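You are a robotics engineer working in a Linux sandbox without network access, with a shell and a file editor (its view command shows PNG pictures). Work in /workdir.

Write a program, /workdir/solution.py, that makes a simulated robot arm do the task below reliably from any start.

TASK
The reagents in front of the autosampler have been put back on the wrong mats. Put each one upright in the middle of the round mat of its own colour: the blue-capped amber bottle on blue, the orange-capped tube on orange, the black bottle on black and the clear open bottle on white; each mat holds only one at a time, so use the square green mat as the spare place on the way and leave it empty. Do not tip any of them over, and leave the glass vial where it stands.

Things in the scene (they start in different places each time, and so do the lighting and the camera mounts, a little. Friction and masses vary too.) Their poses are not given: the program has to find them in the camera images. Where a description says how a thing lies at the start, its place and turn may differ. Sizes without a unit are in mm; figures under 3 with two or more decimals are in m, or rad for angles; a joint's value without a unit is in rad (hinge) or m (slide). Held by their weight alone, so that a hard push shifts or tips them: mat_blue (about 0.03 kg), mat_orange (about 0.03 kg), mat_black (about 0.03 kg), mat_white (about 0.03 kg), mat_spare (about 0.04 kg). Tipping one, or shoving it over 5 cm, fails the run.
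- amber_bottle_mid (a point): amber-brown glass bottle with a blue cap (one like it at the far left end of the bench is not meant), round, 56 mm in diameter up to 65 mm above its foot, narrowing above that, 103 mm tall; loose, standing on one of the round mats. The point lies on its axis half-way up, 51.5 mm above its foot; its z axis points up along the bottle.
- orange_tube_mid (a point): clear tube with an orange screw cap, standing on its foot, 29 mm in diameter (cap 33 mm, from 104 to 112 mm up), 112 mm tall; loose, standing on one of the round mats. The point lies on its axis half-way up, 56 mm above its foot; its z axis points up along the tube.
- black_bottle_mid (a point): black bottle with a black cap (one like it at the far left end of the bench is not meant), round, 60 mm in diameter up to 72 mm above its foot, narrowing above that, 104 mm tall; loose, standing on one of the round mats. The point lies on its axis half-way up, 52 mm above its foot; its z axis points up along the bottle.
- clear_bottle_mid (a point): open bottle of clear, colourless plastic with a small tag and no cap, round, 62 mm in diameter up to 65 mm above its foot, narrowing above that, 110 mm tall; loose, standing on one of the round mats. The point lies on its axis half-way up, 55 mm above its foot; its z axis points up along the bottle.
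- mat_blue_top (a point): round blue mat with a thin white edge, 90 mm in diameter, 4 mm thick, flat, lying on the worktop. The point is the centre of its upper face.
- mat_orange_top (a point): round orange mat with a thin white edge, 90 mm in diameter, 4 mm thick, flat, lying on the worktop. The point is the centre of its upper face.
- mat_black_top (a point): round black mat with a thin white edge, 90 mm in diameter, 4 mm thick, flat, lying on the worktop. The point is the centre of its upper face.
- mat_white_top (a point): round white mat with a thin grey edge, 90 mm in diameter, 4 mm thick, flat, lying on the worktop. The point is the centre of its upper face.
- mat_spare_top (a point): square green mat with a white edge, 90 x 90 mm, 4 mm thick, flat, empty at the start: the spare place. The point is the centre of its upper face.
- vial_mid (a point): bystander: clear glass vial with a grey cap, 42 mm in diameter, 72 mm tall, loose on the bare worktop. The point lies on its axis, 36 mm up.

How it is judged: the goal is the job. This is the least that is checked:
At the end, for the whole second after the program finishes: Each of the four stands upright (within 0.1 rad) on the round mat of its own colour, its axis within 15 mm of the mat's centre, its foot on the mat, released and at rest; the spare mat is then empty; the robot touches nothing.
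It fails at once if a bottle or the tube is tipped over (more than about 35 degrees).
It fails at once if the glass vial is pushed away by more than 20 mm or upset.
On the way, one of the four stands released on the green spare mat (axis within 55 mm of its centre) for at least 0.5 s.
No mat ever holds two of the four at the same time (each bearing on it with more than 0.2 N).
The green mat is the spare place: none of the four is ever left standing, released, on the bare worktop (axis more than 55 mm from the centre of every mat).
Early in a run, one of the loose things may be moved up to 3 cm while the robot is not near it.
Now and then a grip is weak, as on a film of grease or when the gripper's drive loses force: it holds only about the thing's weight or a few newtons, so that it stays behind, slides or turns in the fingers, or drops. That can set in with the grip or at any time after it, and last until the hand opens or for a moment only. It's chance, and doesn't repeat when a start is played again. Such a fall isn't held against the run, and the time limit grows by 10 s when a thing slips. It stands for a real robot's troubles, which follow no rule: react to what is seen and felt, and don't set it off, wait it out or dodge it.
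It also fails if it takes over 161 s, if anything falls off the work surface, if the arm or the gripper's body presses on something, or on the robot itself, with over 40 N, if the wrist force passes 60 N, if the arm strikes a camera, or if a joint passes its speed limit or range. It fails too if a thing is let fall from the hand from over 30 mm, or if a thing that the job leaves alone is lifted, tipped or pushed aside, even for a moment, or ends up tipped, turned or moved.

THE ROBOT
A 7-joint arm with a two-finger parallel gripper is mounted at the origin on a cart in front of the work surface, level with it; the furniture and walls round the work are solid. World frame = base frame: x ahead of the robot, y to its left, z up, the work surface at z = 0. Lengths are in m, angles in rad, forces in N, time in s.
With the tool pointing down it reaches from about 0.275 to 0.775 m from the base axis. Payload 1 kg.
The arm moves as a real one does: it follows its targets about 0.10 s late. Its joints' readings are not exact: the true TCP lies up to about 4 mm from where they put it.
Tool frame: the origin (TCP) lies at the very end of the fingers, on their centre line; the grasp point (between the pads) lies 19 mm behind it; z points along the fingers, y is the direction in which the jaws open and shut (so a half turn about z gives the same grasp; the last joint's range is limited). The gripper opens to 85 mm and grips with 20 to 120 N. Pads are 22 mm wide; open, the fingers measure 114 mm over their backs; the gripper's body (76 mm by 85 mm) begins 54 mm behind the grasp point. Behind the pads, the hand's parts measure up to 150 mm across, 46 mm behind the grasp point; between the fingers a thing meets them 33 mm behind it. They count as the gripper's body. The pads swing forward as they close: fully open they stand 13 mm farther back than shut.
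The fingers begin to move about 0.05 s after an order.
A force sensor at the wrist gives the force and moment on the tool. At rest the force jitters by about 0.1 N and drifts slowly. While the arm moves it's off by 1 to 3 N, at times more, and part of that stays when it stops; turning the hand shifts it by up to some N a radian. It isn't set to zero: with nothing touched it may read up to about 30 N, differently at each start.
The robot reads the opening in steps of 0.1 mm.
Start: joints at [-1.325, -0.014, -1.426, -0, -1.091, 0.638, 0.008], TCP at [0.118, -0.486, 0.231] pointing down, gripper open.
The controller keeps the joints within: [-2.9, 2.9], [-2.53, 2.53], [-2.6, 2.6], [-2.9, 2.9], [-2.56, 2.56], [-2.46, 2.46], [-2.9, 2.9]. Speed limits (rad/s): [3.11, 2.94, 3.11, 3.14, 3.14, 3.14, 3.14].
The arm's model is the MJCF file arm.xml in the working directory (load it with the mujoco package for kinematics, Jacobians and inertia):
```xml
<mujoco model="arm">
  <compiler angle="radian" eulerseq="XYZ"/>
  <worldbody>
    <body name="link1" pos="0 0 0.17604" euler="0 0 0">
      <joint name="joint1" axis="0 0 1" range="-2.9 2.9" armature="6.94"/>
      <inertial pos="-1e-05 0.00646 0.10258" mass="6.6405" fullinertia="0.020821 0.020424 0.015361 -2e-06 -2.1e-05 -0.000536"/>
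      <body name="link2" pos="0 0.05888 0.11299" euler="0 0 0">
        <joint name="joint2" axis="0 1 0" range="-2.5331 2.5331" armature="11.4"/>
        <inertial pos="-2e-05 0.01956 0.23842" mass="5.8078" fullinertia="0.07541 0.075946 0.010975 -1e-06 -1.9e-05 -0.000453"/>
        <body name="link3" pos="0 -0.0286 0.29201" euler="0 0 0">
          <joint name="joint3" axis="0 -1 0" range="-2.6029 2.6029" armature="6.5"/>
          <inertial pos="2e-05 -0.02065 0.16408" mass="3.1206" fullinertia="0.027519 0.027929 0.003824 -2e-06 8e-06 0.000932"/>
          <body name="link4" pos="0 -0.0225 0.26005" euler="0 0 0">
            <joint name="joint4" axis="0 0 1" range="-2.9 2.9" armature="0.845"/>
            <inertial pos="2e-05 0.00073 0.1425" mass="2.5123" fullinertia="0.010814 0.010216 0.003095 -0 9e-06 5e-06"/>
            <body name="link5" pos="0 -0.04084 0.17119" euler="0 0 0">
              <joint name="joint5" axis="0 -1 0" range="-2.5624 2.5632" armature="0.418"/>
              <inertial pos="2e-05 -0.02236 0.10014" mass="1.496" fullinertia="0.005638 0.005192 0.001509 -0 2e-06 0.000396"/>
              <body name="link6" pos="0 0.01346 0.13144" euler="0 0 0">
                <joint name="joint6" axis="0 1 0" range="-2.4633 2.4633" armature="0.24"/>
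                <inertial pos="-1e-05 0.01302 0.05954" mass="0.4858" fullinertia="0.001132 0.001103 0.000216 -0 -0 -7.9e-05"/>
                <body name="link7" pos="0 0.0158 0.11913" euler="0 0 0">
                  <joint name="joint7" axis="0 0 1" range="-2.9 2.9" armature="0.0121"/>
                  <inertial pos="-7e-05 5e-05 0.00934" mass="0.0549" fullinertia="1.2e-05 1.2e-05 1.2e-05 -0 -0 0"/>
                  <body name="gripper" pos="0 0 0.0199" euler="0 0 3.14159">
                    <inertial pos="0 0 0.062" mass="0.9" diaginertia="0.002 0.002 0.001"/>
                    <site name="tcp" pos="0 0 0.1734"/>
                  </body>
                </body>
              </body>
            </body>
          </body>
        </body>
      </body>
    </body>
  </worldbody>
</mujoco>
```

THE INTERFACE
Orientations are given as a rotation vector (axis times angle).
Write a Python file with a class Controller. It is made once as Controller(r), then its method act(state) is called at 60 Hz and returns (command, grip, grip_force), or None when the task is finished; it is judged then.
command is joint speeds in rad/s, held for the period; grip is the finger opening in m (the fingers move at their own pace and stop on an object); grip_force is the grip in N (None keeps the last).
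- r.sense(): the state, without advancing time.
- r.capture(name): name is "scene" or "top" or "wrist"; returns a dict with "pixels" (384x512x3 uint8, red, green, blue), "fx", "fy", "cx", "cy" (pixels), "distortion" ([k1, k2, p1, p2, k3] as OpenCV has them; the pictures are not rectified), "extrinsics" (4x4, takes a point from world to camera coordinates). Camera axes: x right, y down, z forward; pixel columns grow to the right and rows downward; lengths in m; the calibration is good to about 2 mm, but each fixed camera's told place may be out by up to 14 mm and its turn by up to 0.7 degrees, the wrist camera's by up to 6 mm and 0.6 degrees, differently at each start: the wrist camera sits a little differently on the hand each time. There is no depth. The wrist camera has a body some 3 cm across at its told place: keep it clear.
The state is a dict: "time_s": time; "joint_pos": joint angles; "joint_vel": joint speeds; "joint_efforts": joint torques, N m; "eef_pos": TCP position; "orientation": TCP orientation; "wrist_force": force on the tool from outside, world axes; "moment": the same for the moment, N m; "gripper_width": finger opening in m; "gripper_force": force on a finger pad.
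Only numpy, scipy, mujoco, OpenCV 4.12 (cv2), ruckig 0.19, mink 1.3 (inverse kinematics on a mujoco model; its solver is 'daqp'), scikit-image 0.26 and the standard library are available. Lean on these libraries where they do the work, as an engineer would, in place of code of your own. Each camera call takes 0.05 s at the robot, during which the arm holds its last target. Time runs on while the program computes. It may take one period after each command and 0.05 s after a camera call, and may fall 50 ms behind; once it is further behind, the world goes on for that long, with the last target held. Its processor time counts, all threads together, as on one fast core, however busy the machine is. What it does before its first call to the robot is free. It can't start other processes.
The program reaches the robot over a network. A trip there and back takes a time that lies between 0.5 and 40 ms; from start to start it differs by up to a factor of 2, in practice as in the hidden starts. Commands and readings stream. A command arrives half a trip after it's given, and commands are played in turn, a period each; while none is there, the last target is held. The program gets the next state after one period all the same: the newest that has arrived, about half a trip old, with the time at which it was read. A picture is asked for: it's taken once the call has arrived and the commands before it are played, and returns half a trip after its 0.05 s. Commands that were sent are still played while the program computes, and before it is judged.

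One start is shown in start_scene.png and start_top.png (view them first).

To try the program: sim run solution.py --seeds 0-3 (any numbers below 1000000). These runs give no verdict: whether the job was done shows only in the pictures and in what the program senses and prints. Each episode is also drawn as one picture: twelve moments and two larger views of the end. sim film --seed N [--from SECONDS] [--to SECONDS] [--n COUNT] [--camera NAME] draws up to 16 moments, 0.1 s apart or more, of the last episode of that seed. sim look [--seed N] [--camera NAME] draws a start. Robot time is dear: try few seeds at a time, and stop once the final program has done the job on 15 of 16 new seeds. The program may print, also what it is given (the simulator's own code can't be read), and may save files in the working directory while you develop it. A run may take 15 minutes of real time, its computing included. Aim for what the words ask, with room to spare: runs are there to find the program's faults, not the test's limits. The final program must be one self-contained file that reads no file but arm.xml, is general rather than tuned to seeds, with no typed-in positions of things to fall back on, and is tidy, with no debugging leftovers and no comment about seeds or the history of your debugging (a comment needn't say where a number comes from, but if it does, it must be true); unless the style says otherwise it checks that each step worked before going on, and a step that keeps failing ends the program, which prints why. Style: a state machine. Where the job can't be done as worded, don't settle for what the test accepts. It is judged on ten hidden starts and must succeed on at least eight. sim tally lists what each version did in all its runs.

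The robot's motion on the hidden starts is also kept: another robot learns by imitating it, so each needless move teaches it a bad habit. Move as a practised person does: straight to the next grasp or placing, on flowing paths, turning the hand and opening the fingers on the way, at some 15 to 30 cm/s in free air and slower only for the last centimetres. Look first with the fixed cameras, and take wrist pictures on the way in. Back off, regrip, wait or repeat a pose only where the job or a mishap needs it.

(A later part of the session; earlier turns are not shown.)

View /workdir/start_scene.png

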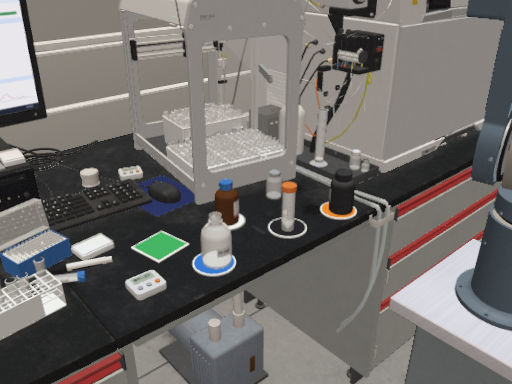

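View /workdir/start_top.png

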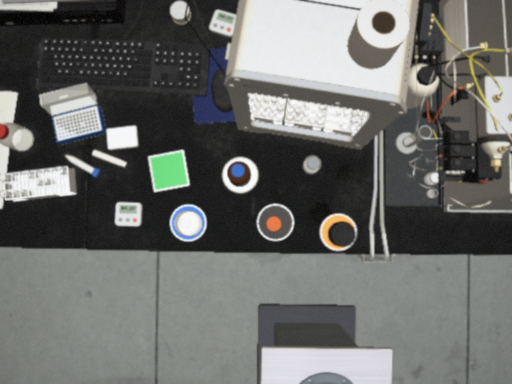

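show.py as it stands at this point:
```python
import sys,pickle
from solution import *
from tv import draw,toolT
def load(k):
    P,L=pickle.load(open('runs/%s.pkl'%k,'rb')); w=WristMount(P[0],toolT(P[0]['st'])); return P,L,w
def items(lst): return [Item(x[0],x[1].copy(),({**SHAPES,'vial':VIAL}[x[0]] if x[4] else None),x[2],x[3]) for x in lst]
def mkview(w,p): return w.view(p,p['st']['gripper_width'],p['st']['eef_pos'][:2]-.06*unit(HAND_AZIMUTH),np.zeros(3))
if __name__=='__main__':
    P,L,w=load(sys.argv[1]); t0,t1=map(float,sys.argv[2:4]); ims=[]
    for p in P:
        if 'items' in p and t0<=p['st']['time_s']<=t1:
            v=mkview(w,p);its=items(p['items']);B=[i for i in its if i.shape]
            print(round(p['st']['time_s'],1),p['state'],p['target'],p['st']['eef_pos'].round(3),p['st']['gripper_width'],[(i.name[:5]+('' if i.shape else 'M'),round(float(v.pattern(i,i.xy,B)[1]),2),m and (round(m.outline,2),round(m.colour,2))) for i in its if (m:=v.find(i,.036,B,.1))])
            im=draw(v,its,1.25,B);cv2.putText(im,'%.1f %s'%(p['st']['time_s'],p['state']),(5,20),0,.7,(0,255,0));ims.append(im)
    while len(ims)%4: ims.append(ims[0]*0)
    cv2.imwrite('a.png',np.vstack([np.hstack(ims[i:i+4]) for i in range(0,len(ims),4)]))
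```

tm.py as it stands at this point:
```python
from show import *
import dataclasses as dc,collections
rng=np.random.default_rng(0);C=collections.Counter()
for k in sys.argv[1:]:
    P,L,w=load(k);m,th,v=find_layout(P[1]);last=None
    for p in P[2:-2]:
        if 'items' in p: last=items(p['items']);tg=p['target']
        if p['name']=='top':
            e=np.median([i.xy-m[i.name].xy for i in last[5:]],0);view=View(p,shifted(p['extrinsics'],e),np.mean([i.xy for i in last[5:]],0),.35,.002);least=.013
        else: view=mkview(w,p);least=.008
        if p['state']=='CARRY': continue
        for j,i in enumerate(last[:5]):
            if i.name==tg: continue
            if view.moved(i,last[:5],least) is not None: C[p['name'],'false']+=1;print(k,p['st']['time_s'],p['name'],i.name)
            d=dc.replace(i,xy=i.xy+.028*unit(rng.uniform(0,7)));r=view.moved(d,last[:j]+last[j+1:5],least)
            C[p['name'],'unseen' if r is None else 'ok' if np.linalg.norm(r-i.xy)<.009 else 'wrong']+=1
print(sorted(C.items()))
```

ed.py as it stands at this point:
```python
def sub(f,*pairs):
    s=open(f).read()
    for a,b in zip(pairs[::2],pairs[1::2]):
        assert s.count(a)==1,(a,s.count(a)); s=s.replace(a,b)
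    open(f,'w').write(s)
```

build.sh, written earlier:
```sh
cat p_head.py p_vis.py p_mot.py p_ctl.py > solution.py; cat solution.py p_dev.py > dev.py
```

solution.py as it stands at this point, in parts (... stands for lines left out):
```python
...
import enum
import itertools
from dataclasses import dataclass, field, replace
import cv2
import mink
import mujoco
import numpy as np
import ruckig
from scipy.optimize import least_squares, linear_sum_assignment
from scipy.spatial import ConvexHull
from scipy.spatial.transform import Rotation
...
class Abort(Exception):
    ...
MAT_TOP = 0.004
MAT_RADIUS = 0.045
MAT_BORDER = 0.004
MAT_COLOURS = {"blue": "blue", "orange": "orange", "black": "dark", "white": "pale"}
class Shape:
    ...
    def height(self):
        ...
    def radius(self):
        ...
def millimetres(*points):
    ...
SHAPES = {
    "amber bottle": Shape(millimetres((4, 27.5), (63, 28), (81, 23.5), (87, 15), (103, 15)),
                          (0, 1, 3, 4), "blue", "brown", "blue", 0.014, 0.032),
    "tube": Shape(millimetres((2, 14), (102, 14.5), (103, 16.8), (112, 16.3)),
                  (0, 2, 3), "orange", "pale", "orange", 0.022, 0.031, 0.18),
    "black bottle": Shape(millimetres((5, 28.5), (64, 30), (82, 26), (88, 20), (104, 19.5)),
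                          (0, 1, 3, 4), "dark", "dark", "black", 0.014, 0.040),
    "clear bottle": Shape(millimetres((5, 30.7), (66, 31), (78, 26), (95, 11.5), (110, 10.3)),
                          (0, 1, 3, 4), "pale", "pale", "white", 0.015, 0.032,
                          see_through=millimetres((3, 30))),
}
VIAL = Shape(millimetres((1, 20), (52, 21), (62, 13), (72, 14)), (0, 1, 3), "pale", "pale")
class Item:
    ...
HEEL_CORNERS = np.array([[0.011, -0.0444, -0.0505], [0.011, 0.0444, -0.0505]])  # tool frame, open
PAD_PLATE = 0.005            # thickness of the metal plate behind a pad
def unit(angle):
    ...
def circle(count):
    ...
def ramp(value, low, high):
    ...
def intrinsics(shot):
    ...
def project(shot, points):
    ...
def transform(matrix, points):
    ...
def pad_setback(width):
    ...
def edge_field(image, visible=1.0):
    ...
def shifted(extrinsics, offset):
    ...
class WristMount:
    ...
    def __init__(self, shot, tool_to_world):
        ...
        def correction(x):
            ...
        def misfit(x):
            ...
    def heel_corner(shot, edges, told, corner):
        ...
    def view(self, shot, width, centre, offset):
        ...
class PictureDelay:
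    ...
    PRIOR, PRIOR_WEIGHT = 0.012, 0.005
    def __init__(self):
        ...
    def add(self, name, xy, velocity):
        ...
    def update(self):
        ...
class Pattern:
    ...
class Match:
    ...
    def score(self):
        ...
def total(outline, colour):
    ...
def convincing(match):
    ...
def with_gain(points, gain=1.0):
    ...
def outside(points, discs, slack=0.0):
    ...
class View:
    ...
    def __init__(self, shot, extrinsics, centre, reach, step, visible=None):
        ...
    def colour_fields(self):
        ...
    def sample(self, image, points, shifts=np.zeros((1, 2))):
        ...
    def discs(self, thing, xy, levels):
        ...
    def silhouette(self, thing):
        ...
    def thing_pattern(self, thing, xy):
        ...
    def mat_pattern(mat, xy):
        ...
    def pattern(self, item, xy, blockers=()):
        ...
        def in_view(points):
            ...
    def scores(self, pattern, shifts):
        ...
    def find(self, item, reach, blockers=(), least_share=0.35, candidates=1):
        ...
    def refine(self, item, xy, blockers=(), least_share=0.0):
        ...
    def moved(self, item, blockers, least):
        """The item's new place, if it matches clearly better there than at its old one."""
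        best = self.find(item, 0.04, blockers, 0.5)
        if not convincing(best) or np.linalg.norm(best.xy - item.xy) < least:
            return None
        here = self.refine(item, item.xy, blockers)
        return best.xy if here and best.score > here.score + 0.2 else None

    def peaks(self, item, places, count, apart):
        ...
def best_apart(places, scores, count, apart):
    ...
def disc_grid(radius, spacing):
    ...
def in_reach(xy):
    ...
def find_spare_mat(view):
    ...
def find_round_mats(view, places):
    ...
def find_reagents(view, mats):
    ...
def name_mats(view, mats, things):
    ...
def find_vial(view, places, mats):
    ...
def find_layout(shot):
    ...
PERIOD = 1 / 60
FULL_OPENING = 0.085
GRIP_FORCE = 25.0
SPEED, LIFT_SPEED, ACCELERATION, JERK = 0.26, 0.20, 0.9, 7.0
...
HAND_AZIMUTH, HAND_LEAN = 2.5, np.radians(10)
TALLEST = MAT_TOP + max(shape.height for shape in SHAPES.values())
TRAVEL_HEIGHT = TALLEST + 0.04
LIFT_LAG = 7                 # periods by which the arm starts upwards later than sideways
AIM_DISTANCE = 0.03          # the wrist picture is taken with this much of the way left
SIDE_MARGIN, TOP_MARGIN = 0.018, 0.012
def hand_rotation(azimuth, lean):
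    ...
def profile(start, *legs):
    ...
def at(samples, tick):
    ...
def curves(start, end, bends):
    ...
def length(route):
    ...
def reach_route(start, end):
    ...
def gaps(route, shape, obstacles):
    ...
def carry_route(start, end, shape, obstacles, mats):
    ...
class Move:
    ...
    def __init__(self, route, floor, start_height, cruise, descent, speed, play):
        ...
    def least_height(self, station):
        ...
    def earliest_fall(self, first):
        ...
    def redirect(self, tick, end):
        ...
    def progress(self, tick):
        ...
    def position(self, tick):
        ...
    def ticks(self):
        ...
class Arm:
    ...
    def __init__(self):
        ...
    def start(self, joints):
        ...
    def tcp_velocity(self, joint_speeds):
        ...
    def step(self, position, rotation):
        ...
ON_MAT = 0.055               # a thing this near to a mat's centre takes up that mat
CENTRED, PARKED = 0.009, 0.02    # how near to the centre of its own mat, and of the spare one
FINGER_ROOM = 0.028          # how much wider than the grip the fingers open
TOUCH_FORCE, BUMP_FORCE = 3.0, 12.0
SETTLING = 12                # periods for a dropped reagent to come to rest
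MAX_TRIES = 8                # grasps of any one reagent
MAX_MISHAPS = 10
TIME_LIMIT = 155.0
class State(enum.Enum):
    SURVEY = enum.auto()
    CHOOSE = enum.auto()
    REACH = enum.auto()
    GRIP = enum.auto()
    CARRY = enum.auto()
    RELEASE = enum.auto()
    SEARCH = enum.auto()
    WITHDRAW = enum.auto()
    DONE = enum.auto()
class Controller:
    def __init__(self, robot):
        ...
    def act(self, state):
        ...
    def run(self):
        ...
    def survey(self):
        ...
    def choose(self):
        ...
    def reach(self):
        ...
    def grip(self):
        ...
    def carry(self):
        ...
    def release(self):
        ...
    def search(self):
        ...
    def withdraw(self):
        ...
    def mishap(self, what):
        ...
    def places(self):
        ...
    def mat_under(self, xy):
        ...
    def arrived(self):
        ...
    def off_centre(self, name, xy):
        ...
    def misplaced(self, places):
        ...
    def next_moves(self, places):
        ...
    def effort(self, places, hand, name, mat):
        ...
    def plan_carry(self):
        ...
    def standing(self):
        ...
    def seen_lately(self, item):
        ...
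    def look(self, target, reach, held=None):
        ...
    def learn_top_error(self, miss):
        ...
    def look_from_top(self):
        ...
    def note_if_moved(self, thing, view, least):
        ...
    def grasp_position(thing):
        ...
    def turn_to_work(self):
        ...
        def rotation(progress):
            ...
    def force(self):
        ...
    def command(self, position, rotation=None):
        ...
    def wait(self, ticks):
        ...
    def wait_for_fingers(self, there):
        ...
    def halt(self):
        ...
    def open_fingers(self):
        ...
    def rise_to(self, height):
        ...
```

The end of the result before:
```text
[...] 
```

```bash
cd /workdir; cat > tm.py <<'E'
from show import *
import dataclasses as dc,collections
rng=np.random.default_rng(0);C=collections.Counter();good=collections.defaultdict(list);ims=[]
for k in sys.argv[1:]:
    P,L,w=load(k);m,th,v=find_layout(P[1]);last=None
    for p in P[2:-2]:
        if 'items' in p: last=items(p['items']);tg=p['target']
        if p['name']=='top':
            e=np.median([i.xy-m[i.name].xy for i in last[5:]],0);view=View(p,shifted(p['extrinsics'],e),np.mean([i.xy for i in last[5:]],0),.35,.002);least=.013
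        else: view=mkview(w,p);least=.008
        if p['state']=='CARRY': continue
        for j,i in enumerate(last[:5]):
            if i.name==tg: continue
            for dd in (0,.028):
                d=dc.replace(i,xy=i.xy+dd*unit(rng.uniform(0,7)));B=last[:j]+last[j+1:5];r=view.moved(d,B,least)
                res='none' if r is None else 'ok' if np.linalg.norm(r-i.xy)<.009 else 'wrong';C[p['name'],dd,res]+=1
                if r is not None:
                    x=view.refine(i,r,B+[i])
                    if res=='ok': good[p['name'],i.name].append(round(x.outline,2))
                    else:
                        print(k,p['st']['time_s'],p['name'],dd,i.name,((r-i.xy)*1e3).round(),round(x.outline,2),round(x.colour,2))
                        if dd==0: ims.append(cv2.resize(draw(view,[i,dc.replace(i,xy=r)]),(600,600)))
print(sorted(C.items()));print({k:np.percentile(v,[0,10,50]).round(2).tolist() for k,v in good.items()})
if ims: cv2.imwrite('a.png',np.hstack(ims[:3]))
E
python tm.py 3 4 5 7 8 9 10 11 12 13 15 17 18 20 21 22 23 24 26
```

View /workdir/a.png

```text
3 14.15 top 0.028 black bottle [ -2. -13.] 0.38 1.0
3 19.175 top 0.028 black bottle [ -2. -14.] 0.38 1.0
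3 23.0583 top 0.028 black bottle [ -2. -13.] 0.39 1.0
5 28.9 top 0.028 black bottle [-10.  -6.] 0.38 1.0
7 14.2 top 0.028 black bottle [-13.   4.] 0.38 1.0
7 23.5583 top 0.028 black bottle [-12.   4.] 0.38 1.0
7 26.6583 top 0.028 black bottle [-13.   5.] 0.37 1.0
10 19.525 wrist 0.028 black bottle [-5. 18.] 0.31 0.99
10 20.7583 top 0.028 black bottle [-11.   6.] 0.34 1.0
10 25.6667 top 0.028 black bottle [-11.   5.] 0.36 1.0
10 30.1833 top 0.028 black bottle [-11.   6.] 0.35 1.0
10 33.8667 top 0.028 black bottle [-9.  6.] 0.35 1.0
11 16.5833 wrist 0.028 clear bottle [ 7. 13.] 0.31 1.0
15 26.4333 wrist 0.028 black bottle [-14.  -0.] 0.28 1.0
20 31.2667 top 0.028 black bottle [-11.  -2.] 0.29 1.0
20 34.7333 top 0.028 black bottle [ -3. -10.] 0.29 1.0
23 13.0083 wrist 0.028 black bottle [ -8. -17.] 0.37 1.0
23 13.9917 top 0.028 black bottle [-10.  -6.] 0.32 1.0
23 19.8 top 0.028 black bottle [-8.  6.] 0.3 1.0
23 31.425 top 0.028 black bottle [-11.  -2.] 0.34 1.0
24 23.625 top 0.028 black bottle [-8. -9.] 0.37 1.0
24 28.5083 top 0 black bottle [ -9. -10.] 0.29 0.85
[(('top', 0, 'none'), 499), (('top', 0, 'wrong'), 1), (('top', 0.028, 'none'), 61), (('top', 0.028, 'ok'), 422), (('top', 0.028, 'wrong'), 17), (('wrist', 0, 'none'), 1412), (('wrist', 0.028, 'none'), 1270), (('wrist', 0.028, 'ok'), 138), (('wrist', 0.028, 'wrong'), 4)]
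{('top', 'tube'): [0.39, 0.45, 0.6], ('top', 'black bottle'): [0.32, 0.37, 0.43], ('top', 'clear bottle'): [0.3, 0.35, 0.41], ('top', 'vial'): [0.29, 0.59, 0.62], ('wrist', 'amber bottle'): [0.46, 0.54, 0.6], ('wrist', 'tube'): [0.43, 0.6, 0.66], ('top', 'amber bottle'): [0.43, 0.69, 0.76], ('wrist', 'clear bottle'): [0.38, 0.44, 0.5], ('wrist', 'vial'): [0.5, 0.55, 0.6], ('wrist', 'black bottle'): [0.49, 0.52, 0.56]}
```

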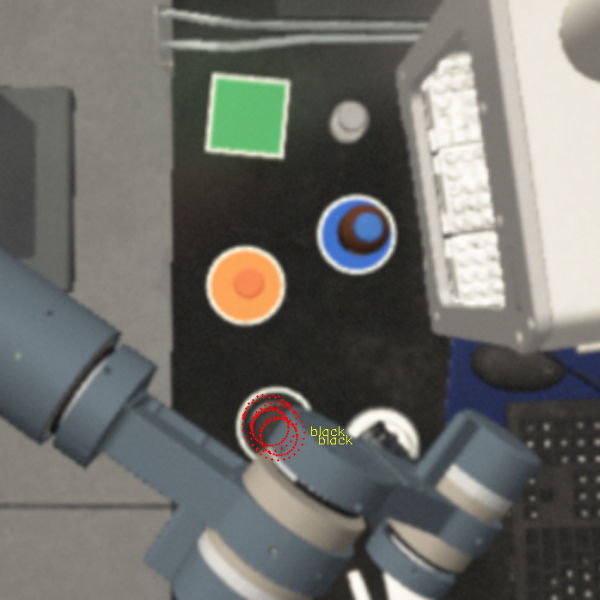

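```bash
cd /workdir; python - <<'E'
from ed import sub
sub('p_vis.py','''        best = self.find(item, 0.04, blockers, 0.5)
        if not convincing(best) or np.linalg.norm(best.xy - item.xy) < least:''','''        best = self.find(item, 0.04, blockers, 0.5, candidates=2)
        if not convincing(best) or best.outline < 0.36 or np.linalg.norm(best.xy - item.xy) < least:''')
E
sh build.sh; python tm.py 3 5 7 10 11 15 20 23 24 | tail -2 | head -1; awk 'length>110' solution.py; wc -l solution.py; sed -n 1,420p solution.py
```

```bash
cd /workdir; sed -n '600,$p' solution.py
```

```text
[(('top', 0, 'none'), 244), (('top', 0.028, 'none'), 44), (('top', 0.028, 'ok'), 193), (('top', 0.028, 'wrong'), 7), (('wrist', 0, 'none'), 684), (('wrist', 0.028, 'none'), 608), (('wrist', 0.028, 'ok'), 75), (('wrist', 0.028, 'wrong'), 1)]
1054 solution.py
"""Sort four reagents onto the mats of their own colours, by way of the spare mat.

The top camera gives the layout. Wrist pictures taken on the way in give the exact places; all
are found by matching outline-and-colour models in the picture mapped onto the plane of the mats.
Controller is a state machine: each state is a generator of commands that returns the next state.
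"""
import enum
import itertools
from dataclasses import dataclass, field, replace

import cv2
import mink
import mujoco
import numpy as np
import ruckig
from scipy.optimize import least_squares, linear_sum_assignment
from scipy.spatial import ConvexHull
from scipy.spatial.transform import Rotation

cv2.setNumThreads(1)


class Abort(Exception):
    """The job cannot go on."""


# ---------------------------------------------------------------- the things

MAT_TOP = 0.004
MAT_RADIUS = 0.045
MAT_BORDER = 0.004
MAT_COLOURS = {"blue": "blue", "orange": "orange", "black": "dark", "white": "pale"}


@dataclass(frozen=True)
class Shape:
    """A round, upright thing."""
    profile: tuple           # (height above the foot, radius), from the foot up
    rims: tuple              # the profile points that show as circles
    top_colour: str
    body_colour: str
    home: str = ""           # the mat it belongs on
    depth: float = 0.0       # how far the pads reach down over its top
    width: float = 0.0       # the finger opening when it is held there
    speed: float = 0.25      # how fast it is carried
    see_through: tuple = ()  # (height, radius) of circles that show through its wall

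    @property
    def height(self):
        return self.profile[-1][0]

    @property
    def radius(self):
        return max(r for _, r in self.profile)


def millimetres(*points):
    return tuple((z / 1000, r / 1000) for z, r in points)


SHAPES = {
    "amber bottle": Shape(millimetres((4, 27.5), (63, 28), (81, 23.5), (87, 15), (103, 15)),
                          (0, 1, 3, 4), "blue", "brown", "blue", 0.014, 0.032),
    "tube": Shape(millimetres((2, 14), (102, 14.5), (103, 16.8), (112, 16.3)),
                  (0, 2, 3), "orange", "pale", "orange", 0.022, 0.031, 0.18),
    "black bottle": Shape(millimetres((5, 28.5), (64, 30), (82, 26), (88, 20), (104, 19.5)),
                          (0, 1, 3, 4), "dark", "dark", "black", 0.014, 0.040),
    "clear bottle": Shape(millimetres((5, 30.7), (66, 31), (78, 26), (95, 11.5), (110, 10.3)),
                          (0, 1, 3, 4), "pale", "pale", "white", 0.015, 0.032,
                          see_through=millimetres((3, 30))),
}
VIAL = Shape(millimetres((1, 20), (52, 21), (62, 13), (72, 14)), (0, 1, 3), "pale", "pale")


@dataclass(eq=False)
class Item:
    """A mat (no shape) or an upright thing, and where it is believed to be."""
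    name: str
    xy: np.ndarray
    shape: Shape = None
    foot: float = MAT_TOP    # height of a thing's foot
    turn: float = None       # the square mat's turn about the vertical
    seen_at: float = None    # when the wrist camera last placed it


# ---------------------------------------------------------------- vision

HEEL_CORNERS = np.array([[0.011, -0.0444, -0.0505], [0.011, 0.0444, -0.0505]])  # tool frame, open
PAD_PLATE = 0.005            # thickness of the metal plate behind a pad


def unit(angle):
    return np.stack([np.cos(angle), np.sin(angle)], -1)


def circle(count):
    return unit(np.linspace(0, 2 * np.pi, count, endpoint=False))


def ramp(value, low, high):
    return np.clip((value - low) / (high - low), 0, 1)


def intrinsics(shot):
    matrix = np.array([[shot["fx"], 0, shot["cx"]], [0, shot["fy"], shot["cy"]], [0, 0, 1]])
    return matrix, np.asarray(shot["distortion"], float)


def project(shot, points):
    """Pixels of points given in the camera frame."""
    return cv2.projectPoints(points, np.zeros(3), np.zeros(3), *intrinsics(shot))[0][:, 0]


def transform(matrix, points):
    return points @ matrix[:3, :3].T + matrix[:3, 3]


def pad_setback(width):
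    """How much farther back the pads stand at this opening than when shut."""
    return 0.013 * (width / 0.085) ** 2


def edge_field(image, visible=1.0):
    """Edge directions as doubled-angle vectors, of length one on the crest of a clear edge."""
    tone = cv2.LUT(image, np.sqrt(np.arange(256, dtype=np.float32)))
    tone = cv2.GaussianBlur(tone, (3, 3), 0.7)
    gx, gy = (cv2.Sobel(tone, -1, *order, scale=0.125) for order in ((1, 0), (0, 1)))
    mean = np.full((1, 3), 1 / 3)
    xx, yy, xy = (cv2.transform(product, mean) for product in (gx * gx, gy * gy, gx * gy))
    weight = visible / (cv2.dilate(xx + yy, np.ones((3, 3), np.uint8)) + 0.02)
    return cv2.merge([(xx - yy) * weight, 2 * xy * weight])


def shifted(extrinsics, offset):
    """The extrinsics of the same camera moved by offset (world axes)."""
    moved = extrinsics.copy()
    moved[:3, 3] -= extrinsics[:3, :len(offset)] @ offset
    return moved


class WristMount:
    """Where the wrist camera really sits, from the heels of the two open pads."""

    def __init__(self, shot, tool_to_world):
        told = shot["extrinsics"] @ tool_to_world
        corners = transform(told, HEEL_CORNERS)
        edges = edge_field(shot["pixels"])
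        seen = np.array([self.heel_corner(shot, edges, told, corner) for corner in HEEL_CORNERS])

        def correction(x):
            matrix = np.eye(4)
            matrix[:3, :3] = Rotation.from_rotvec(x[3:]).as_matrix()
            matrix[:3, 3] = x[:3]
            return matrix

        def misfit(x):
            pixels = project(shot, transform(correction(x), corners)) - seen
            return np.r_[pixels.ravel() / 0.7, x[:3] / 0.004, x[3:] / 0.005]

        fit = least_squares(misfit, np.zeros(6), x_scale=0.005)
        self.trusted = fit.cost < 12
        self.correction = correction(fit.x if self.trusted else np.zeros(6))
        self.tool_to_camera = self.correction @ told

    @staticmethod
    def heel_corner(shot, edges, told, corner):
        """The pixel near its told place at which the pad's edges meet as they do at this corner."""
        outer = corner + (0, np.sign(corner[1]) * PAD_PLATE, 0)
        tipward = np.array([0, 0, 0.008])
        lines = ((corner, outer), (corner, corner + tipward), (outer, outer + tipward),
                 (corner, corner - (0.004, 0, 0)))
        guess = project(shot, transform(told, corner[None]))[0]
        half, reach = 30, 32
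        template = np.zeros((2 * half + 1, 2 * half + 1, 2), np.float32)
        for line in lines:
            start, end = project(shot, transform(told, np.array(line))) - guess + half
            doubled = -unit(2 * np.arctan2(*(end - start)[::-1]))
            for column, row in np.linspace(start, end, 12)[1:-1].round().astype(int):
                template[row, column] += doubled
        size = 2 * (half + reach) + 1
        window = cv2.warpAffine(edges, np.c_[np.eye(2), half + reach - guess], (size, size))
        return guess - reach + cv2.minMaxLoc(cv2.matchTemplate(window, template, cv2.TM_CCORR))[3]

    def view(self, shot, width, centre, offset):
        """The wrist picture as a View round centre, fingers left out, the camera moved by offset."""
        visible = np.full(shot["pixels"].shape[:2], 255, np.uint8)
        tip = -pad_setback(width)
        pad = ((-0.012, 0.012), (width / 2 - 0.001, width / 2 + 0.015), (tip - 0.04, tip + 0.001))
        links = ((-0.019, 0.019), (width / 2 - 0.002, 0.075), (-0.085, tip - 0.043))
        for box, side in itertools.product((pad, links), (-1, 1)):
            corners = np.array(list(itertools.product(*box))) * (1, side, 1)
            pixels = project(shot, transform(self.tool_to_camera, corners)).astype(np.int32)
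            cv2.fillConvexPoly(visible, cv2.convexHull(pixels), 0)
        extrinsics = shifted(self.correction @ shot["extrinsics"], offset)
        return View(shot, extrinsics, centre, 0.25, 0.00125, visible)


class PictureDelay:
    """How much older a wrist picture is than its told pose, from mats seen at different velocities."""

    PRIOR, PRIOR_WEIGHT = 0.012, 0.005

    def __init__(self):
        self.seconds = self.PRIOR
        self.sightings = {}      # by mat: rows of (x, y, x velocity, y velocity), delay not removed

    def add(self, name, xy, velocity):
        self.sightings.setdefault(name, []).append(np.r_[xy + self.seconds * velocity, velocity])

    def update(self):
        rows = np.vstack([np.zeros(4)] + [rows - np.mean(rows, axis=0) for rows in self.sightings.values()])
        rows = rows[np.linalg.norm(rows[:, :2], axis=1) < 0.012]
        slope = (((rows[:, :2] * rows[:, 2:]).sum() + self.PRIOR_WEIGHT * self.PRIOR)
                 / ((rows[:, 2:] ** 2).sum() + self.PRIOR_WEIGHT))
        self.seconds = float(np.clip(slope, 0, 0.05))


@dataclass
class Pattern:
    """What an item looks like on the plane of the mats.

    A point's third coordinate is its gain: how far it moves when the item moves by one.
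    """
    edges: np.ndarray
    normals: np.ndarray
    patches: list = field(default_factory=list)     # (colour, points)


@dataclass
class Match:
    xy: np.ndarray
    outline: float           # 0 to 1: how much of the visible outline was there
    colour: float            # 0 to 1: how well the colours agreed

    @property
    def score(self):
        return total(self.outline, self.colour)


def total(outline, colour):
    return outline + 0.5 * colour


def convincing(match):
    return match is not None and match.outline > 0.28 and match.colour > 0.45 and match.score > 0.65


def with_gain(points, gain=1.0):
    return np.column_stack([points, np.broadcast_to(gain, len(points))])


def outside(points, discs, slack=0.0):
    """Which points lie outside all discs, given as rows of (x, y, gain, radius)."""
    distance = np.linalg.norm(points[:, None, :2] - discs[None, :, :2], axis=2)
    return (distance > discs[:, 3] + slack).all(1)


class View:
    """A picture mapped onto the plane of the mats, where every level circle stays a circle."""

    def __init__(self, shot, extrinsics, centre, reach, step, visible=None):
        self.eye = np.linalg.inv(extrinsics)[:3, 3]
        self.origin, self.step = np.asarray(centre) - reach, step
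        size = int(2 * reach / step)
        plane = np.array([[step, 0, self.origin[0]], [0, step, self.origin[1]],
                          [0, 0, MAT_TOP], [0, 0, 1]])
        matrix, distortion = intrinsics(shot)
        maps = cv2.initUndistortRectifyMap(matrix, distortion, np.linalg.inv(extrinsics[:3] @ plane),
                                           np.eye(3), (size, size), cv2.CV_16SC2)
        if visible is None:
            visible = np.full(shot["pixels"].shape[:2], 255, np.uint8)
        visible = cv2.erode(cv2.remap(visible, *maps, cv2.INTER_LINEAR), np.ones((5, 5), np.uint8))
        self.visible = (visible == 255).astype(np.float32)
        self.image = cv2.remap(shot["pixels"], *maps, cv2.INTER_LINEAR)
        self.edges = edge_field(self.image, self.visible)
        self.colours = self.colour_fields()

    def colour_fields(self):
        """How far each pixel is of each colour, from 0 to 1."""
        red, green, blue = (channel.astype(np.float32) for channel in cv2.split(self.image))
        level = np.maximum(np.maximum(red, green), blue)
        soft = level + 20
        tint = (level - np.minimum(np.minimum(red, green), blue)) / soft
        return {"blue": ramp((blue - red) / soft, 0.25, 0.42) * ramp(level, 60, 100),
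                "green": ramp((green - np.maximum(red, blue)) / soft, 0.12, 0.25),
                "orange": ramp((red - blue) / soft, 0.25, 0.42) * ramp(level, 120, 170),
                "brown": ramp((red - green) / soft, 0.1, 0.24) * ramp(level, 170, 120),
                "dark": self.visible * ramp(tint, 0.45, 0.3) * ramp(level, 135, 95),
                "pale": ramp(tint, 0.35, 0.22) * ramp(level, 75, 115)}

    def sample(self, image, points, shifts=np.zeros((1, 2))):
        """The image at the points (columns), for each shift of the item (rows)."""
        base = ((points[:, :2] - self.origin) / self.step).astype(np.float32)
        gain = (points[:, 2] / self.step).astype(np.float32)
        shifts = shifts.astype(np.float32)
        return cv2.remap(image, base[:, 0] + shifts[:, :1] * gain, base[:, 1] + shifts[:, 1:] * gain,
                         cv2.INTER_LINEAR)

    def discs(self, thing, xy, levels):
        """A thing's cross-sections at these heights as seen on the plane: (x, y, gain, radius)."""
        gain = (self.eye[2] - MAT_TOP) / (self.eye[2] - thing.foot - levels)
        centres = self.eye[:2] + gain[:, None] * (xy - self.eye[:2])
        return np.column_stack([centres, gain, gain * np.interp(levels, *zip(*thing.shape.profile))])

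    def silhouette(self, thing):
        return self.discs(thing, thing.xy, np.linspace(0, thing.shape.height, 16))

    def thing_pattern(self, thing, xy):
        shape = thing.shape
        levels = np.linspace(0, shape.height, 29)
        stack = self.discs(thing, xy, levels)
        edges, normals = [], []
        for index in shape.rims:
            level = shape.profile[index][0]
            rim = self.discs(thing, xy, np.array([level]))[0]
            around = circle(40 if level == shape.height else 28)
            points = with_gain(rim[:2] + rim[3] * around, rim[2])
            keep = outside(points, stack[levels > level], -0.0003)
            edges.append(points[keep])
            normals.append(around[keep])
        for level, radius in shape.see_through:
            rim = self.discs(thing, xy, np.array([level]))[0]
            edges.append(with_gain(rim[:2] + rim[2] * radius * circle(36), rim[2]))
            normals.append(circle(36))
        # The flanks are the common tangents of successive cross-sections.
        lower, upper = stack[:-1:2], stack[1::2]
        lean = xy - self.eye[:2]
        cosine = (lower[:, 3] - upper[:, 3]) / (np.linalg.norm(upper[:, :2] - lower[:, :2], axis=1) + 1e-9)
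        lower, cosine = lower[abs(cosine) < 1], cosine[abs(cosine) < 1]
        for side in (-1, 1):
            out = unit(np.arctan2(lean[1], lean[0]) + side * np.arccos(cosine))
            points = with_gain(lower[:, :2] + lower[:, 3:] * out, lower[:, 2])
            keep = outside(points, stack, -0.0003)
            edges.append(points[keep])
            normals.append(out[keep])
        top, body = stack[-1], stack[16]
        cap = with_gain(top[:2] + 0.7 * top[3] * circle(12), top[2])
        shoulder = with_gain(body[:2] + 0.8 * body[3] * circle(16), body[2])
        shoulder = shoulder[outside(shoulder, stack[-4:])]
        return Pattern(np.vstack(edges), np.vstack(normals),
                       [(shape.top_colour, cap), (shape.body_colour, shoulder)])

    @staticmethod
    def mat_pattern(mat, xy):
        if mat.turn is None:
            normals = rim = circle(48)
        else:
            normals = np.repeat(unit(mat.turn + np.arange(4) * np.pi / 2), 12, axis=0)
            along = np.tile(np.linspace(-0.85, 0.85, 12), 4)[:, None]
            rim = normals + along * normals[:, ::-1] * (-1, 1)
        inner = MAT_RADIUS - MAT_BORDER
        patches = [("pale", with_gain(xy + (inner + 0.0015) * rim[::2])),
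                   ("dark", with_gain(xy + (MAT_RADIUS + 0.007) * rim[::2]))]
        return Pattern(with_gain(np.vstack([xy + MAT_RADIUS * rim, xy + inner * rim])),
                       np.vstack([normals, normals]), patches)

    def pattern(self, item, xy, blockers=()):
        """The part of an item's pattern that is in view, and its share of the whole."""
        whole = (self.thing_pattern if item.shape else self.mat_pattern)(item, xy)
        range_ = np.linalg.norm(xy - self.eye[:2])
        hiding = [self.silhouette(thing) for thing in blockers if thing is not item and
                  (not item.shape or np.linalg.norm(thing.xy - self.eye[:2]) < range_)]
        hiding = np.vstack(hiding + [np.empty((0, 4))])

        def in_view(points):
            if not len(points):
                return np.zeros(0, bool)
            return (self.sample(self.visible, points)[0] > 0.5) & outside(points, hiding, 0.002)

        keep = in_view(whole.edges)
        patches = [(colour, points[in_view(points)]) for colour, points in whole.patches]
        return Pattern(whole.edges[keep], whole.normals[keep],
                       [patch for patch in patches if len(patch[1])]), keep.mean()

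    def scores(self, pattern, shifts):
        nx, ny = pattern.normals.T
        doubled = np.column_stack([nx * nx - ny * ny, 2 * nx * ny]).astype(np.float32).ravel()
        outline = self.sample(self.edges, pattern.edges, shifts).reshape(len(shifts), -1) @ doubled
        colour = sum((self.sample(self.colours[name], points, shifts).mean(1)
                      for name, points in pattern.patches), np.zeros(len(shifts)))
        return outline / len(nx), colour / max(len(pattern.patches), 1)

    def find(self, item, reach, blockers=(), least_share=0.35, candidates=1):
        """The best match within reach of where the item is believed to be; None if out of view."""
        pattern, share = self.pattern(item, item.xy, blockers)
        if share <= least_share:
            return None
        shifts = disc_grid(reach, 1.3 * self.step)
        rough = best_apart(item.xy + shifts, total(*self.scores(pattern, shifts)), candidates, 0.006)
        matches = [match for xy in rough if (match := self.refine(item, xy, blockers, least_share))]
        return max(matches, key=lambda match: match.score, default=None)

    def refine(self, item, xy, blockers=(), least_share=0.0):
        pattern, share = self.pattern(item, xy, blockers)
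        if share <= least_share:
            return None
        shifts = disc_grid(3 * self.step, self.step / 3)
        outline, colour = self.scores(pattern, shifts)
        best = np.argmax(total(outline, colour))
        return Match(xy + shifts[best], float(outline[best]), float(colour[best]))

    def moved(self, item, blockers, least):
        """The item's new place, if it matches clearly better there than at its old one."""
        best = self.find(item, 0.04, blockers, 0.5, candidates=2)
        if not convincing(best) or best.outline < 0.36 or np.linalg.norm(best.xy - item.xy) < least:
            return None
        here = self.refine(item, item.xy, blockers)
        return best.xy if here and best.score > here.score + 0.2 else None

    def peaks(self, item, places, count, apart):
        """The best matches of an item among many places, kept apart from one another."""
        pattern, _ = self.pattern(item, item.xy)
        parts = [total(*self.scores(pattern, chunk - item.xy)) for chunk in np.array_split(places, 8)]
        return best_apart(places, np.concatenate(parts), count, apart)


def best_apart(places, scores, count, apart):
    found = []
    while len(found) < count and np.isfinite(scores.max()):
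        found.append(places[scores.argmax()])
```

```text
        self.shift, self.shifted, self.shift_start = np.zeros(2), np.zeros(1), 0
        ticks = np.arange(len(self.along))
        needed = np.where(self.along > play, self.least_height(self.along), -1)
        self.travel_start = next((wait for wait in range(len(self.rise))
                                  if (at(self.rise, ticks + wait - LIFT_LAG) >= needed).all()),
                                 len(self.rise))
        self.aim_tick = self.travel_start + np.argmax(self.along >= self.stations[-1] - AIM_DISTANCE)
        self.fall_start = self.earliest_fall(self.aim_tick)

    def least_height(self, station):
        return np.interp(station, self.stations, self.floor)

    def earliest_fall(self, first):
        last = max(self.travel_start + len(self.along), self.shift_start + len(self.shifted), first)
        ticks = np.arange(first, last)
        station = at(self.along, ticks - self.travel_start)
        to_go = (self.stations[-1] - station
                 + self.shifted[-1] - at(self.shifted, ticks - self.shift_start))
        needed = np.where((to_go > self.play) & (station > self.play), self.least_height(station), -1)
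        rising = at(self.rise, ticks) - self.cruise
        return next((start for start in range(first, last)
                     if (rising + at(self.fall, ticks - start) >= needed).all()), last)

    def redirect(self, tick, end):
        """Blend in a corrected end point; to be called before the descent begins."""
        distance = np.linalg.norm(end - self.route[-1])
        self.shift = (end - self.route[-1]) / (distance + 1e-9)
        self.shifted, self.shift_start = profile(0, (distance, 0, 0.12)), tick
        self.fall_start = self.earliest_fall(tick)

    def progress(self, tick):
        return at(self.along, tick - self.travel_start) / self.stations[-1]

    def position(self, tick):
        station = at(self.along, tick - self.travel_start)
        xy = np.array([np.interp(station, self.stations, axis) for axis in self.route.T])
        height = at(self.rise, tick) + at(self.fall, tick - self.fall_start) - self.cruise
        return np.r_[xy + self.shift * at(self.shifted, tick - self.shift_start), height]

    @property
    def ticks(self):
        return max(len(self.rise), self.travel_start + len(self.along), self.fall_start + len(self.fall),
                   self.shift_start + len(self.shifted))


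class Arm:
    """Turns TCP poses, one a period, into joint speeds."""

    def __init__(self):
        model = mujoco.MjModel.from_xml_path("arm.xml")
        self.configuration = mink.Configuration(model)
        self.hand = mink.FrameTask("tcp", "site", position_cost=1.0, orientation_cost=0.3)
        self.posture = mink.PostureTask(model, cost=0.002, gain=0.01)
        self.limits = [mink.ConfigurationLimit(model, min_distance_from_limits=0.05),
                       mink.VelocityLimit(model, {f"joint{i}": 2.4 for i in range(1, 8)})]
        self.position = self.rotation = None
        self.velocity = np.zeros(3)

    def start(self, joints):
        self.configuration.update(np.array(joints))
        self.posture.set_target(np.array(joints))
        pose = self.configuration.get_transform_frame_to_world("tcp", "site").as_matrix()
        self.position, self.rotation = pose[:3, 3], pose[:3, :3]

    def tcp_velocity(self, joint_speeds):
        jacobian = self.configuration.get_frame_jacobian("tcp", "site")[:3]
        return self.rotation @ jacobian @ joint_speeds

    def step(self, position, rotation):
        self.velocity = (position - self.position) / PERIOD
        self.position, self.rotation = np.array(position), rotation
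        self.hand.set_target(mink.SE3.from_rotation_and_translation(mink.SO3.from_matrix(rotation),
                                                                    self.position))
        speeds = mink.solve_ik(self.configuration, [self.hand, self.posture], PERIOD, "daqp",
                               damping=1e-9, limits=self.limits)
        self.configuration.integrate_inplace(speeds, PERIOD)
        return speeds


# ---------------------------------------------------------------- the job

ON_MAT = 0.055               # a thing this near to a mat's centre takes up that mat
CENTRED, PARKED = 0.009, 0.02    # how near to the centre of its own mat, and of the spare one
FINGER_ROOM = 0.028          # how much wider than the grip the fingers open
TOUCH_FORCE, BUMP_FORCE = 3.0, 12.0
SETTLING = 12                # periods for a dropped reagent to come to rest
MAX_TRIES = 8                # grasps of any one reagent
MAX_MISHAPS = 10
TIME_LIMIT = 155.0


class State(enum.Enum):
    SURVEY = enum.auto()
    CHOOSE = enum.auto()
    REACH = enum.auto()
    GRIP = enum.auto()
    CARRY = enum.auto()
    RELEASE = enum.auto()
    SEARCH = enum.auto()
    WITHDRAW = enum.auto()
    DONE = enum.auto()


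class Controller:
    def __init__(self, robot):
        self.robot, self.arm, self.delay = robot, Arm(), PictureDelay()
        self.handlers = {State.SURVEY: self.survey, State.CHOOSE: self.choose, State.REACH: self.reach,
                         State.GRIP: self.grip, State.CARRY: self.carry, State.RELEASE: self.release,
                         State.SEARCH: self.search, State.WITHDRAW: self.withdraw}
        self.state = State.SURVEY
        self.sensed = self.mount = None
        self.opening = FULL_OPENING
        self.mats, self.things, self.vial = {}, {}, None
        self.top_error = np.zeros(2)     # from where the top camera sees things to where they are
        self.top_errors = []             # the same, mat by mat
        self.thing = self.goal = None    # the reagent in work and the mat it goes to
        self.in_hand = None              # from the TCP to the foot of the held thing
        self.tries, self.mishaps = dict.fromkeys(SHAPES, 0), 0
        self.commands = self.run()

    def act(self, state):
        self.sensed = state
        return next(self.commands, None)

    def run(self):
        try:
            while self.state is not State.DONE:
                if self.sensed["time_s"] > TIME_LIMIT:
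                    raise Abort("time is up")
                self.state = yield from self.handlers[self.state]()
            print("Done. Off the centres of their mats:",
                  ", ".join(f"{name} {1000 * self.off_centre(name, xy):.0f} mm"
                            for name, xy in self.places().items()))
        except Abort as reason:
            print(f"Gave up in {self.state.name}: {reason}.")
            yield from self.halt()

    # ---- states

    def survey(self):
        """Find the layout with the top camera, and the wrist camera's seat from the fingers."""
        self.arm.start(self.sensed["joint_pos"])
        tool = np.eye(4)
        tool[:3, :3], tool[:3, 3] = self.arm.rotation, self.arm.position
        self.mount = WristMount(self.robot.capture("wrist"), tool)
        if not self.mount.trusted:
            print("The fingers were not recognised; using the wrist camera's told place.")
        self.mats, self.things, self.vial = find_layout(self.robot.capture("top"))
        yield from self.wait(1)
        return State.CHOOSE

    def choose(self):
        """Pick the next reagent and the mat it goes to."""
        places = self.places()
        moves = self.next_moves(places)
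        if not self.misplaced(places):
            return State.WITHDRAW
        if not moves:
            raise Abort("no mat is free for the reagents that are left")
        if len(moves) > 1:
            moves.sort(key=lambda move: self.effort(places, self.arm.position[:2], *move))
        self.thing, self.goal = self.things[moves[0][0]], self.mats[moves[0][1]]
        yield from self.wait(1)
        return State.REACH

    def reach(self):
        """Bring the open fingers round the reagent's top, aiming by a picture on the way in."""
        thing, start = self.thing, self.arm.position
        self.tries[thing.name] += 1
        if self.tries[thing.name] > MAX_TRIES:
            raise Abort(f"the {thing.name} is still not in place after {MAX_TRIES} tries")
        target = self.grasp_position(thing)
        route = reach_route(start[:2], target[:2])
        regrip = length(route) < FINGER_ROOM / 2     # the fingers are round it or above it already
        cruise = start[2] if regrip else TRAVEL_HEIGHT
        floor = min(TALLEST + TOP_MARGIN, cruise - 0.002)
        descent = [(target[2], 0, 0.07)]
        if cruise > target[2] + 0.03:
            descent.insert(0, (target[2] + 0.012, -0.07, LIFT_SPEED))
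        move = Move(route, np.full(len(route), floor), start[2], cruise, descent, SPEED, 0.006)
        turning = self.turn_to_work()
        tick, free_force = 0, None
        while tick < move.ticks:
            if tick == move.aim_tick:
                if not regrip and not self.look(thing, 0.055):
                    yield from self.halt()
                    return self.mishap(f"the {thing.name} is not where it was")
                if self.arrived():
                    yield from self.halt()
                    return State.CHOOSE
                move.redirect(tick, self.grasp_position(thing)[:2])
                free_force = self.force()
            if self.arm.position[2] > floor:
                self.opening = thing.shape.width + FINGER_ROOM
            if free_force is not None and np.linalg.norm(self.force() - free_force) > BUMP_FORCE:
                yield from self.halt()
                yield from self.rise_to(TRAVEL_HEIGHT)
                return self.mishap(f"the fingers met something on the way to the {thing.name}")
            yield self.command(move.position(tick), turning(move.progress(tick)))
            tick += 1
        return State.GRIP

    def grip(self):
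        """Close the fingers, and check that they hold the reagent and where."""
        thing = self.thing
        self.opening = 0.0
        yield from self.wait(6)
        self.look_from_top()
        yield from self.wait_for_fingers(lambda: self.sensed["gripper_force"] > 0.75 * GRIP_FORCE)
        if abs(self.sensed["gripper_width"] - thing.shape.width) > 0.007:
            return self.mishap(f"the fingers did not close on the {thing.name} as they should")
        self.look(thing, 0.012)
        self.in_hand = np.r_[thing.xy, thing.foot] - self.arm.position
        return State.CARRY

    def carry(self):
        """Take the reagent to its mat and lower it until the mat bears it."""
        thing, start = self.thing, self.arm.position
        move = self.plan_carry()
        width = self.sensed["gripper_width"]
        tick, forces = 0, []
        while tick < move.ticks:
            foot = self.sensed["eef_pos"] + self.in_hand
            thing.xy, thing.foot = foot[:2], foot[2]
            closed_by = width - self.sensed["gripper_width"]
            if closed_by > 0.012 or closed_by > 0.003 and self.sensed["gripper_force"] < 1:
                self.opening = width
                yield from self.halt()
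                if np.linalg.norm(self.arm.position[:2] - start[:2]) > 0.02:
                    yield from self.rise_to(TRAVEL_HEIGHT)
                return self.mishap(f"the {thing.name} slipped out of the fingers")
            if tick == move.aim_tick and not self.seen_lately(self.goal):
                self.look(self.goal, 0.045, held=thing)
                move.redirect(tick, self.goal.xy - self.in_hand[:2])
            forces.append(self.force()[2])
            landing = tick > move.fall_start and thing.foot < MAT_TOP + thing.shape.depth + 0.004
            if landing and forces[-1] - np.median(forces[-20:]) > TOUCH_FORCE:
                break
            yield self.command(move.position(tick))
            tick += 1
        thing.foot = MAT_TOP
        return State.RELEASE

    def release(self):
        """Open the fingers, and check that the reagent stands where it should."""
        thing = self.thing
        yield from self.open_fingers()
        if not self.look(thing, 0.025):
            return self.mishap(f"the {thing.name} is not seen standing after its release")
        if not self.arrived():
            print(f"The {thing.name} stands off the centre of the {self.goal.name} mat; setting it right.")
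            return State.REACH
        return State.CHOOSE

    def search(self):
        """After a mishap: find the reagent again, from higher up if need be, and go on with it."""
        thing = self.thing
        yield from self.open_fingers()
        thing.foot = MAT_TOP
        for height, reach in ((0.0, 0.06), (TRAVEL_HEIGHT + 0.06, 0.12)):
            yield from self.rise_to(height)
            yield from self.wait(SETTLING)
            if self.look(thing, reach):
                if self.mat_under(thing.xy) is None:
                    thing.foot = 0.0
                return State.CHOOSE if self.arrived() else State.REACH
        raise Abort(f"the {thing.name} is not standing anywhere in view; it may have fallen over")

    def withdraw(self):
        """Lift the hand clear and check the result once more."""
        yield from self.rise_to(TRAVEL_HEIGHT + 0.02)
        yield from self.wait(6)
        if self.thing and not self.look(self.thing, 0.025):
            return self.mishap(f"the {self.thing.name} is no longer seen on its mat")
        self.look_from_top()
        return State.CHOOSE if self.misplaced(self.places()) else State.DONE

    def mishap(self, what):
        self.mishaps += 1
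        if self.mishaps > MAX_MISHAPS:
            raise Abort(f"{what}, after {MAX_MISHAPS} earlier mishaps")
        print(f"At {self.sensed['time_s']:.1f} s {what}; looking for it.")
        return State.SEARCH

    # ---- planning

    def places(self):
        return {name: thing.xy for name, thing in self.things.items()}

    def mat_under(self, xy):
        mat = min(self.mats.values(), key=lambda mat: np.linalg.norm(mat.xy - xy))
        return mat.name if np.linalg.norm(mat.xy - xy) < ON_MAT else None

    def arrived(self):
        """Whether the reagent in work stands well on the mat it goes to."""
        allowed = PARKED if self.goal.name == "spare" else CENTRED
        return np.linalg.norm(self.thing.xy - self.goal.xy) <= allowed

    def off_centre(self, name, xy):
        return np.linalg.norm(xy - self.mats[SHAPES[name].home].xy)

    def misplaced(self, places):
        """The reagents yet to be moved; the leeway keeps noise from undoing an accepted placing."""
        return [name for name, xy in places.items() if self.off_centre(name, xy) > CENTRED + 0.002]

    def next_moves(self, places):
        """The useful (reagent, mat) moves with the reagents at these places."""
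        on = {name: self.mat_under(xy) for name, xy in places.items()}
        todo = self.misplaced(places)
        homeward = [(name, SHAPES[name].home) for name in todo
                    if all(on[other] != SHAPES[name].home for other in places if other != name)]
        if homeward or "spare" in on.values():
            return homeward
        return [(name, "spare") for name in todo]

    def effort(self, places, hand, name, mat):
        """Way length of the best ending that begins with this move; lifting over things counts extra."""
        goal = self.mats[mat].xy
        obstacles = [(xy, SHAPES[other]) for other, xy in places.items() if other != name]
        route, low = carry_route(places[name], goal, SHAPES[name], obstacles + [(self.vial.xy, VIAL)],
                                 [mat.xy for mat in self.mats.values()])
        after = {**places, name: goal}
        return (np.linalg.norm(places[name] - hand) + length(route) + (0 if low else 0.5)
                + min((self.effort(after, goal, *move) for move in self.next_moves(after)), default=0))

    def plan_carry(self):
        shape, hang = self.thing.shape, -self.in_hand[2]
        obstacles = [(other.xy, other.shape) for other in self.standing() if other is not self.thing]
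        route, low = carry_route(self.thing.xy, self.goal.xy, shape, obstacles,
                                 [mat.xy for mat in self.mats.values()])
        # Going sideways only when lifted by the grip's depth never drags a reagent that stays behind.
        floor = np.full(len(route), MAT_TOP + shape.depth + 0.002)
        if not low:
            for room, (_, other) in zip(gaps(route, shape, obstacles), obstacles):
                floor = np.maximum(floor, np.where(room < 0.005, MAT_TOP + other.height + TOP_MARGIN, 0))
        rest = MAT_TOP + hang
        # Slow from where a reagent that has slid would touch, slower still where it should touch.
        descent = [(rest + shape.depth, -0.05, LIFT_SPEED), (rest + 0.002, -0.012, 0.05),
                   (rest - 0.006, 0, 0.012)]
        return Move(route - self.in_hand[:2], floor + hang, self.arm.position[2],
                    floor.max() + hang + 0.009, descent, shape.speed, 0.003)

    # ---- looking

    def standing(self):
        return [*self.things.values(), self.vial]

    def seen_lately(self, item):
        return item.seen_at is not None and self.sensed["time_s"] - item.seen_at < 3.0

    def look(self, target, reach, held=None):
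        """Take a wrist picture and update what is in view; True if the target was found within reach."""
        centre = self.sensed["eef_pos"][:2] - 0.06 * unit(HAND_AZIMUTH)
        velocity = self.arm.tcp_velocity(self.sensed["joint_vel"])
        view = self.mount.view(self.robot.capture("wrist"), self.sensed["gripper_width"], centre,
                               -self.delay.seconds * velocity)
        standing, found = self.standing(), False
        for item in standing + list(self.mats.values()):
            if item is held:
                continue
            if item is target:
                match = view.find(item, reach, standing, 0.3, candidates=4)
                found = convincing(match)
            elif item.shape and item.seen_at is not None:
                self.note_if_moved(item, view, 0.008)
                continue
            else:
                match = view.find(item, 0.04, standing, 0.5)
            if convincing(match):
                if not item.shape:
                    self.delay.add(item.name, match.xy, velocity[:2])
                    if item.seen_at is None:
                        self.learn_top_error(match.xy - item.xy)
                item.xy, item.seen_at = match.xy, self.sensed["time_s"]
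        self.delay.update()
        return found

    def learn_top_error(self, miss):
        """A mat's first close sighting corrects everything that only the top camera has placed."""
        self.top_errors.append(self.top_error + miss)
        change = np.median(self.top_errors, axis=0) - self.top_error
        self.top_error = self.top_error + change
        for item in self.standing() + list(self.mats.values()):
            if item.seen_at is None:
                item.xy = item.xy + change

    def look_from_top(self):
        """Notice things that have been moved outside the wrist camera's view."""
        if not self.top_errors:
            return
        shot = self.robot.capture("top")
        centre = np.mean([mat.xy for mat in self.mats.values()], axis=0)
        view = View(shot, shifted(shot["extrinsics"], self.top_error), centre, 0.35, 0.002)
        for item in self.standing():
            if item is not self.thing:
                self.note_if_moved(item, view, 0.013)

    def note_if_moved(self, thing, view, least):
        xy = view.moved(thing, self.standing(), least)
        if xy is not None:
            thing.xy, thing.seen_at = xy, None

    # ---- moving

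    @staticmethod
    def grasp_position(thing):
        """The TCP position that puts the pads' centre line across the middle of the gripped part."""
        shape = thing.shape
        axis = hand_rotation(HAND_AZIMUTH, HAND_LEAN)[:, 2]
        middle = np.r_[thing.xy, thing.foot + shape.height - shape.depth / 2]
        return middle + axis * (shape.depth / 2 + pad_setback(shape.width))

    def turn_to_work(self):
        """The hand's rotation by progress along a move: from the present one to the working one."""
        x_axis, z_axis = self.arm.rotation[:, 0], self.arm.rotation[:, 2]
        azimuth, lean = np.arctan2(x_axis[1], x_axis[0]), np.arccos(np.clip(-z_axis[2], -1, 1))

        def rotation(progress):
            return hand_rotation(azimuth + progress * (HAND_AZIMUTH - azimuth),
                                 lean + progress * (HAND_LEAN - lean))
        return rotation

    def force(self):
        return np.array(self.sensed["wrist_force"])

    def command(self, position, rotation=None):
        speeds = self.arm.step(position, self.arm.rotation if rotation is None else rotation)
        return speeds, self.opening, GRIP_FORCE

    def wait(self, ticks):
        for _ in range(ticks):
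            yield self.command(self.arm.position)

    def wait_for_fingers(self, there):
        """Hold still until the fingers have arrived, or have stood still for a while."""
        widths = []
        while len(widths) < 90:
            yield from self.wait(1)
            widths.append(self.sensed["gripper_width"])
            if len(widths) > 1 and there() or len(widths) > 18 and np.ptp(widths[-8:]) < 0.0003:
                return

    def halt(self):
        velocity = self.arm.velocity
        for share in np.linspace(1, 0, 8)[1:]:
            yield self.command(self.arm.position + share * velocity * PERIOD)

    def open_fingers(self):
        self.opening = self.thing.shape.width + FINGER_ROOM
        yield from self.wait_for_fingers(lambda: self.sensed["gripper_width"] > self.opening - 0.004)

    def rise_to(self, height):
        start = self.arm.position
        for z in profile(start[2], (max(height, start[2]), 0, LIFT_SPEED)):
            yield self.command(np.r_[start[:2], z])
```

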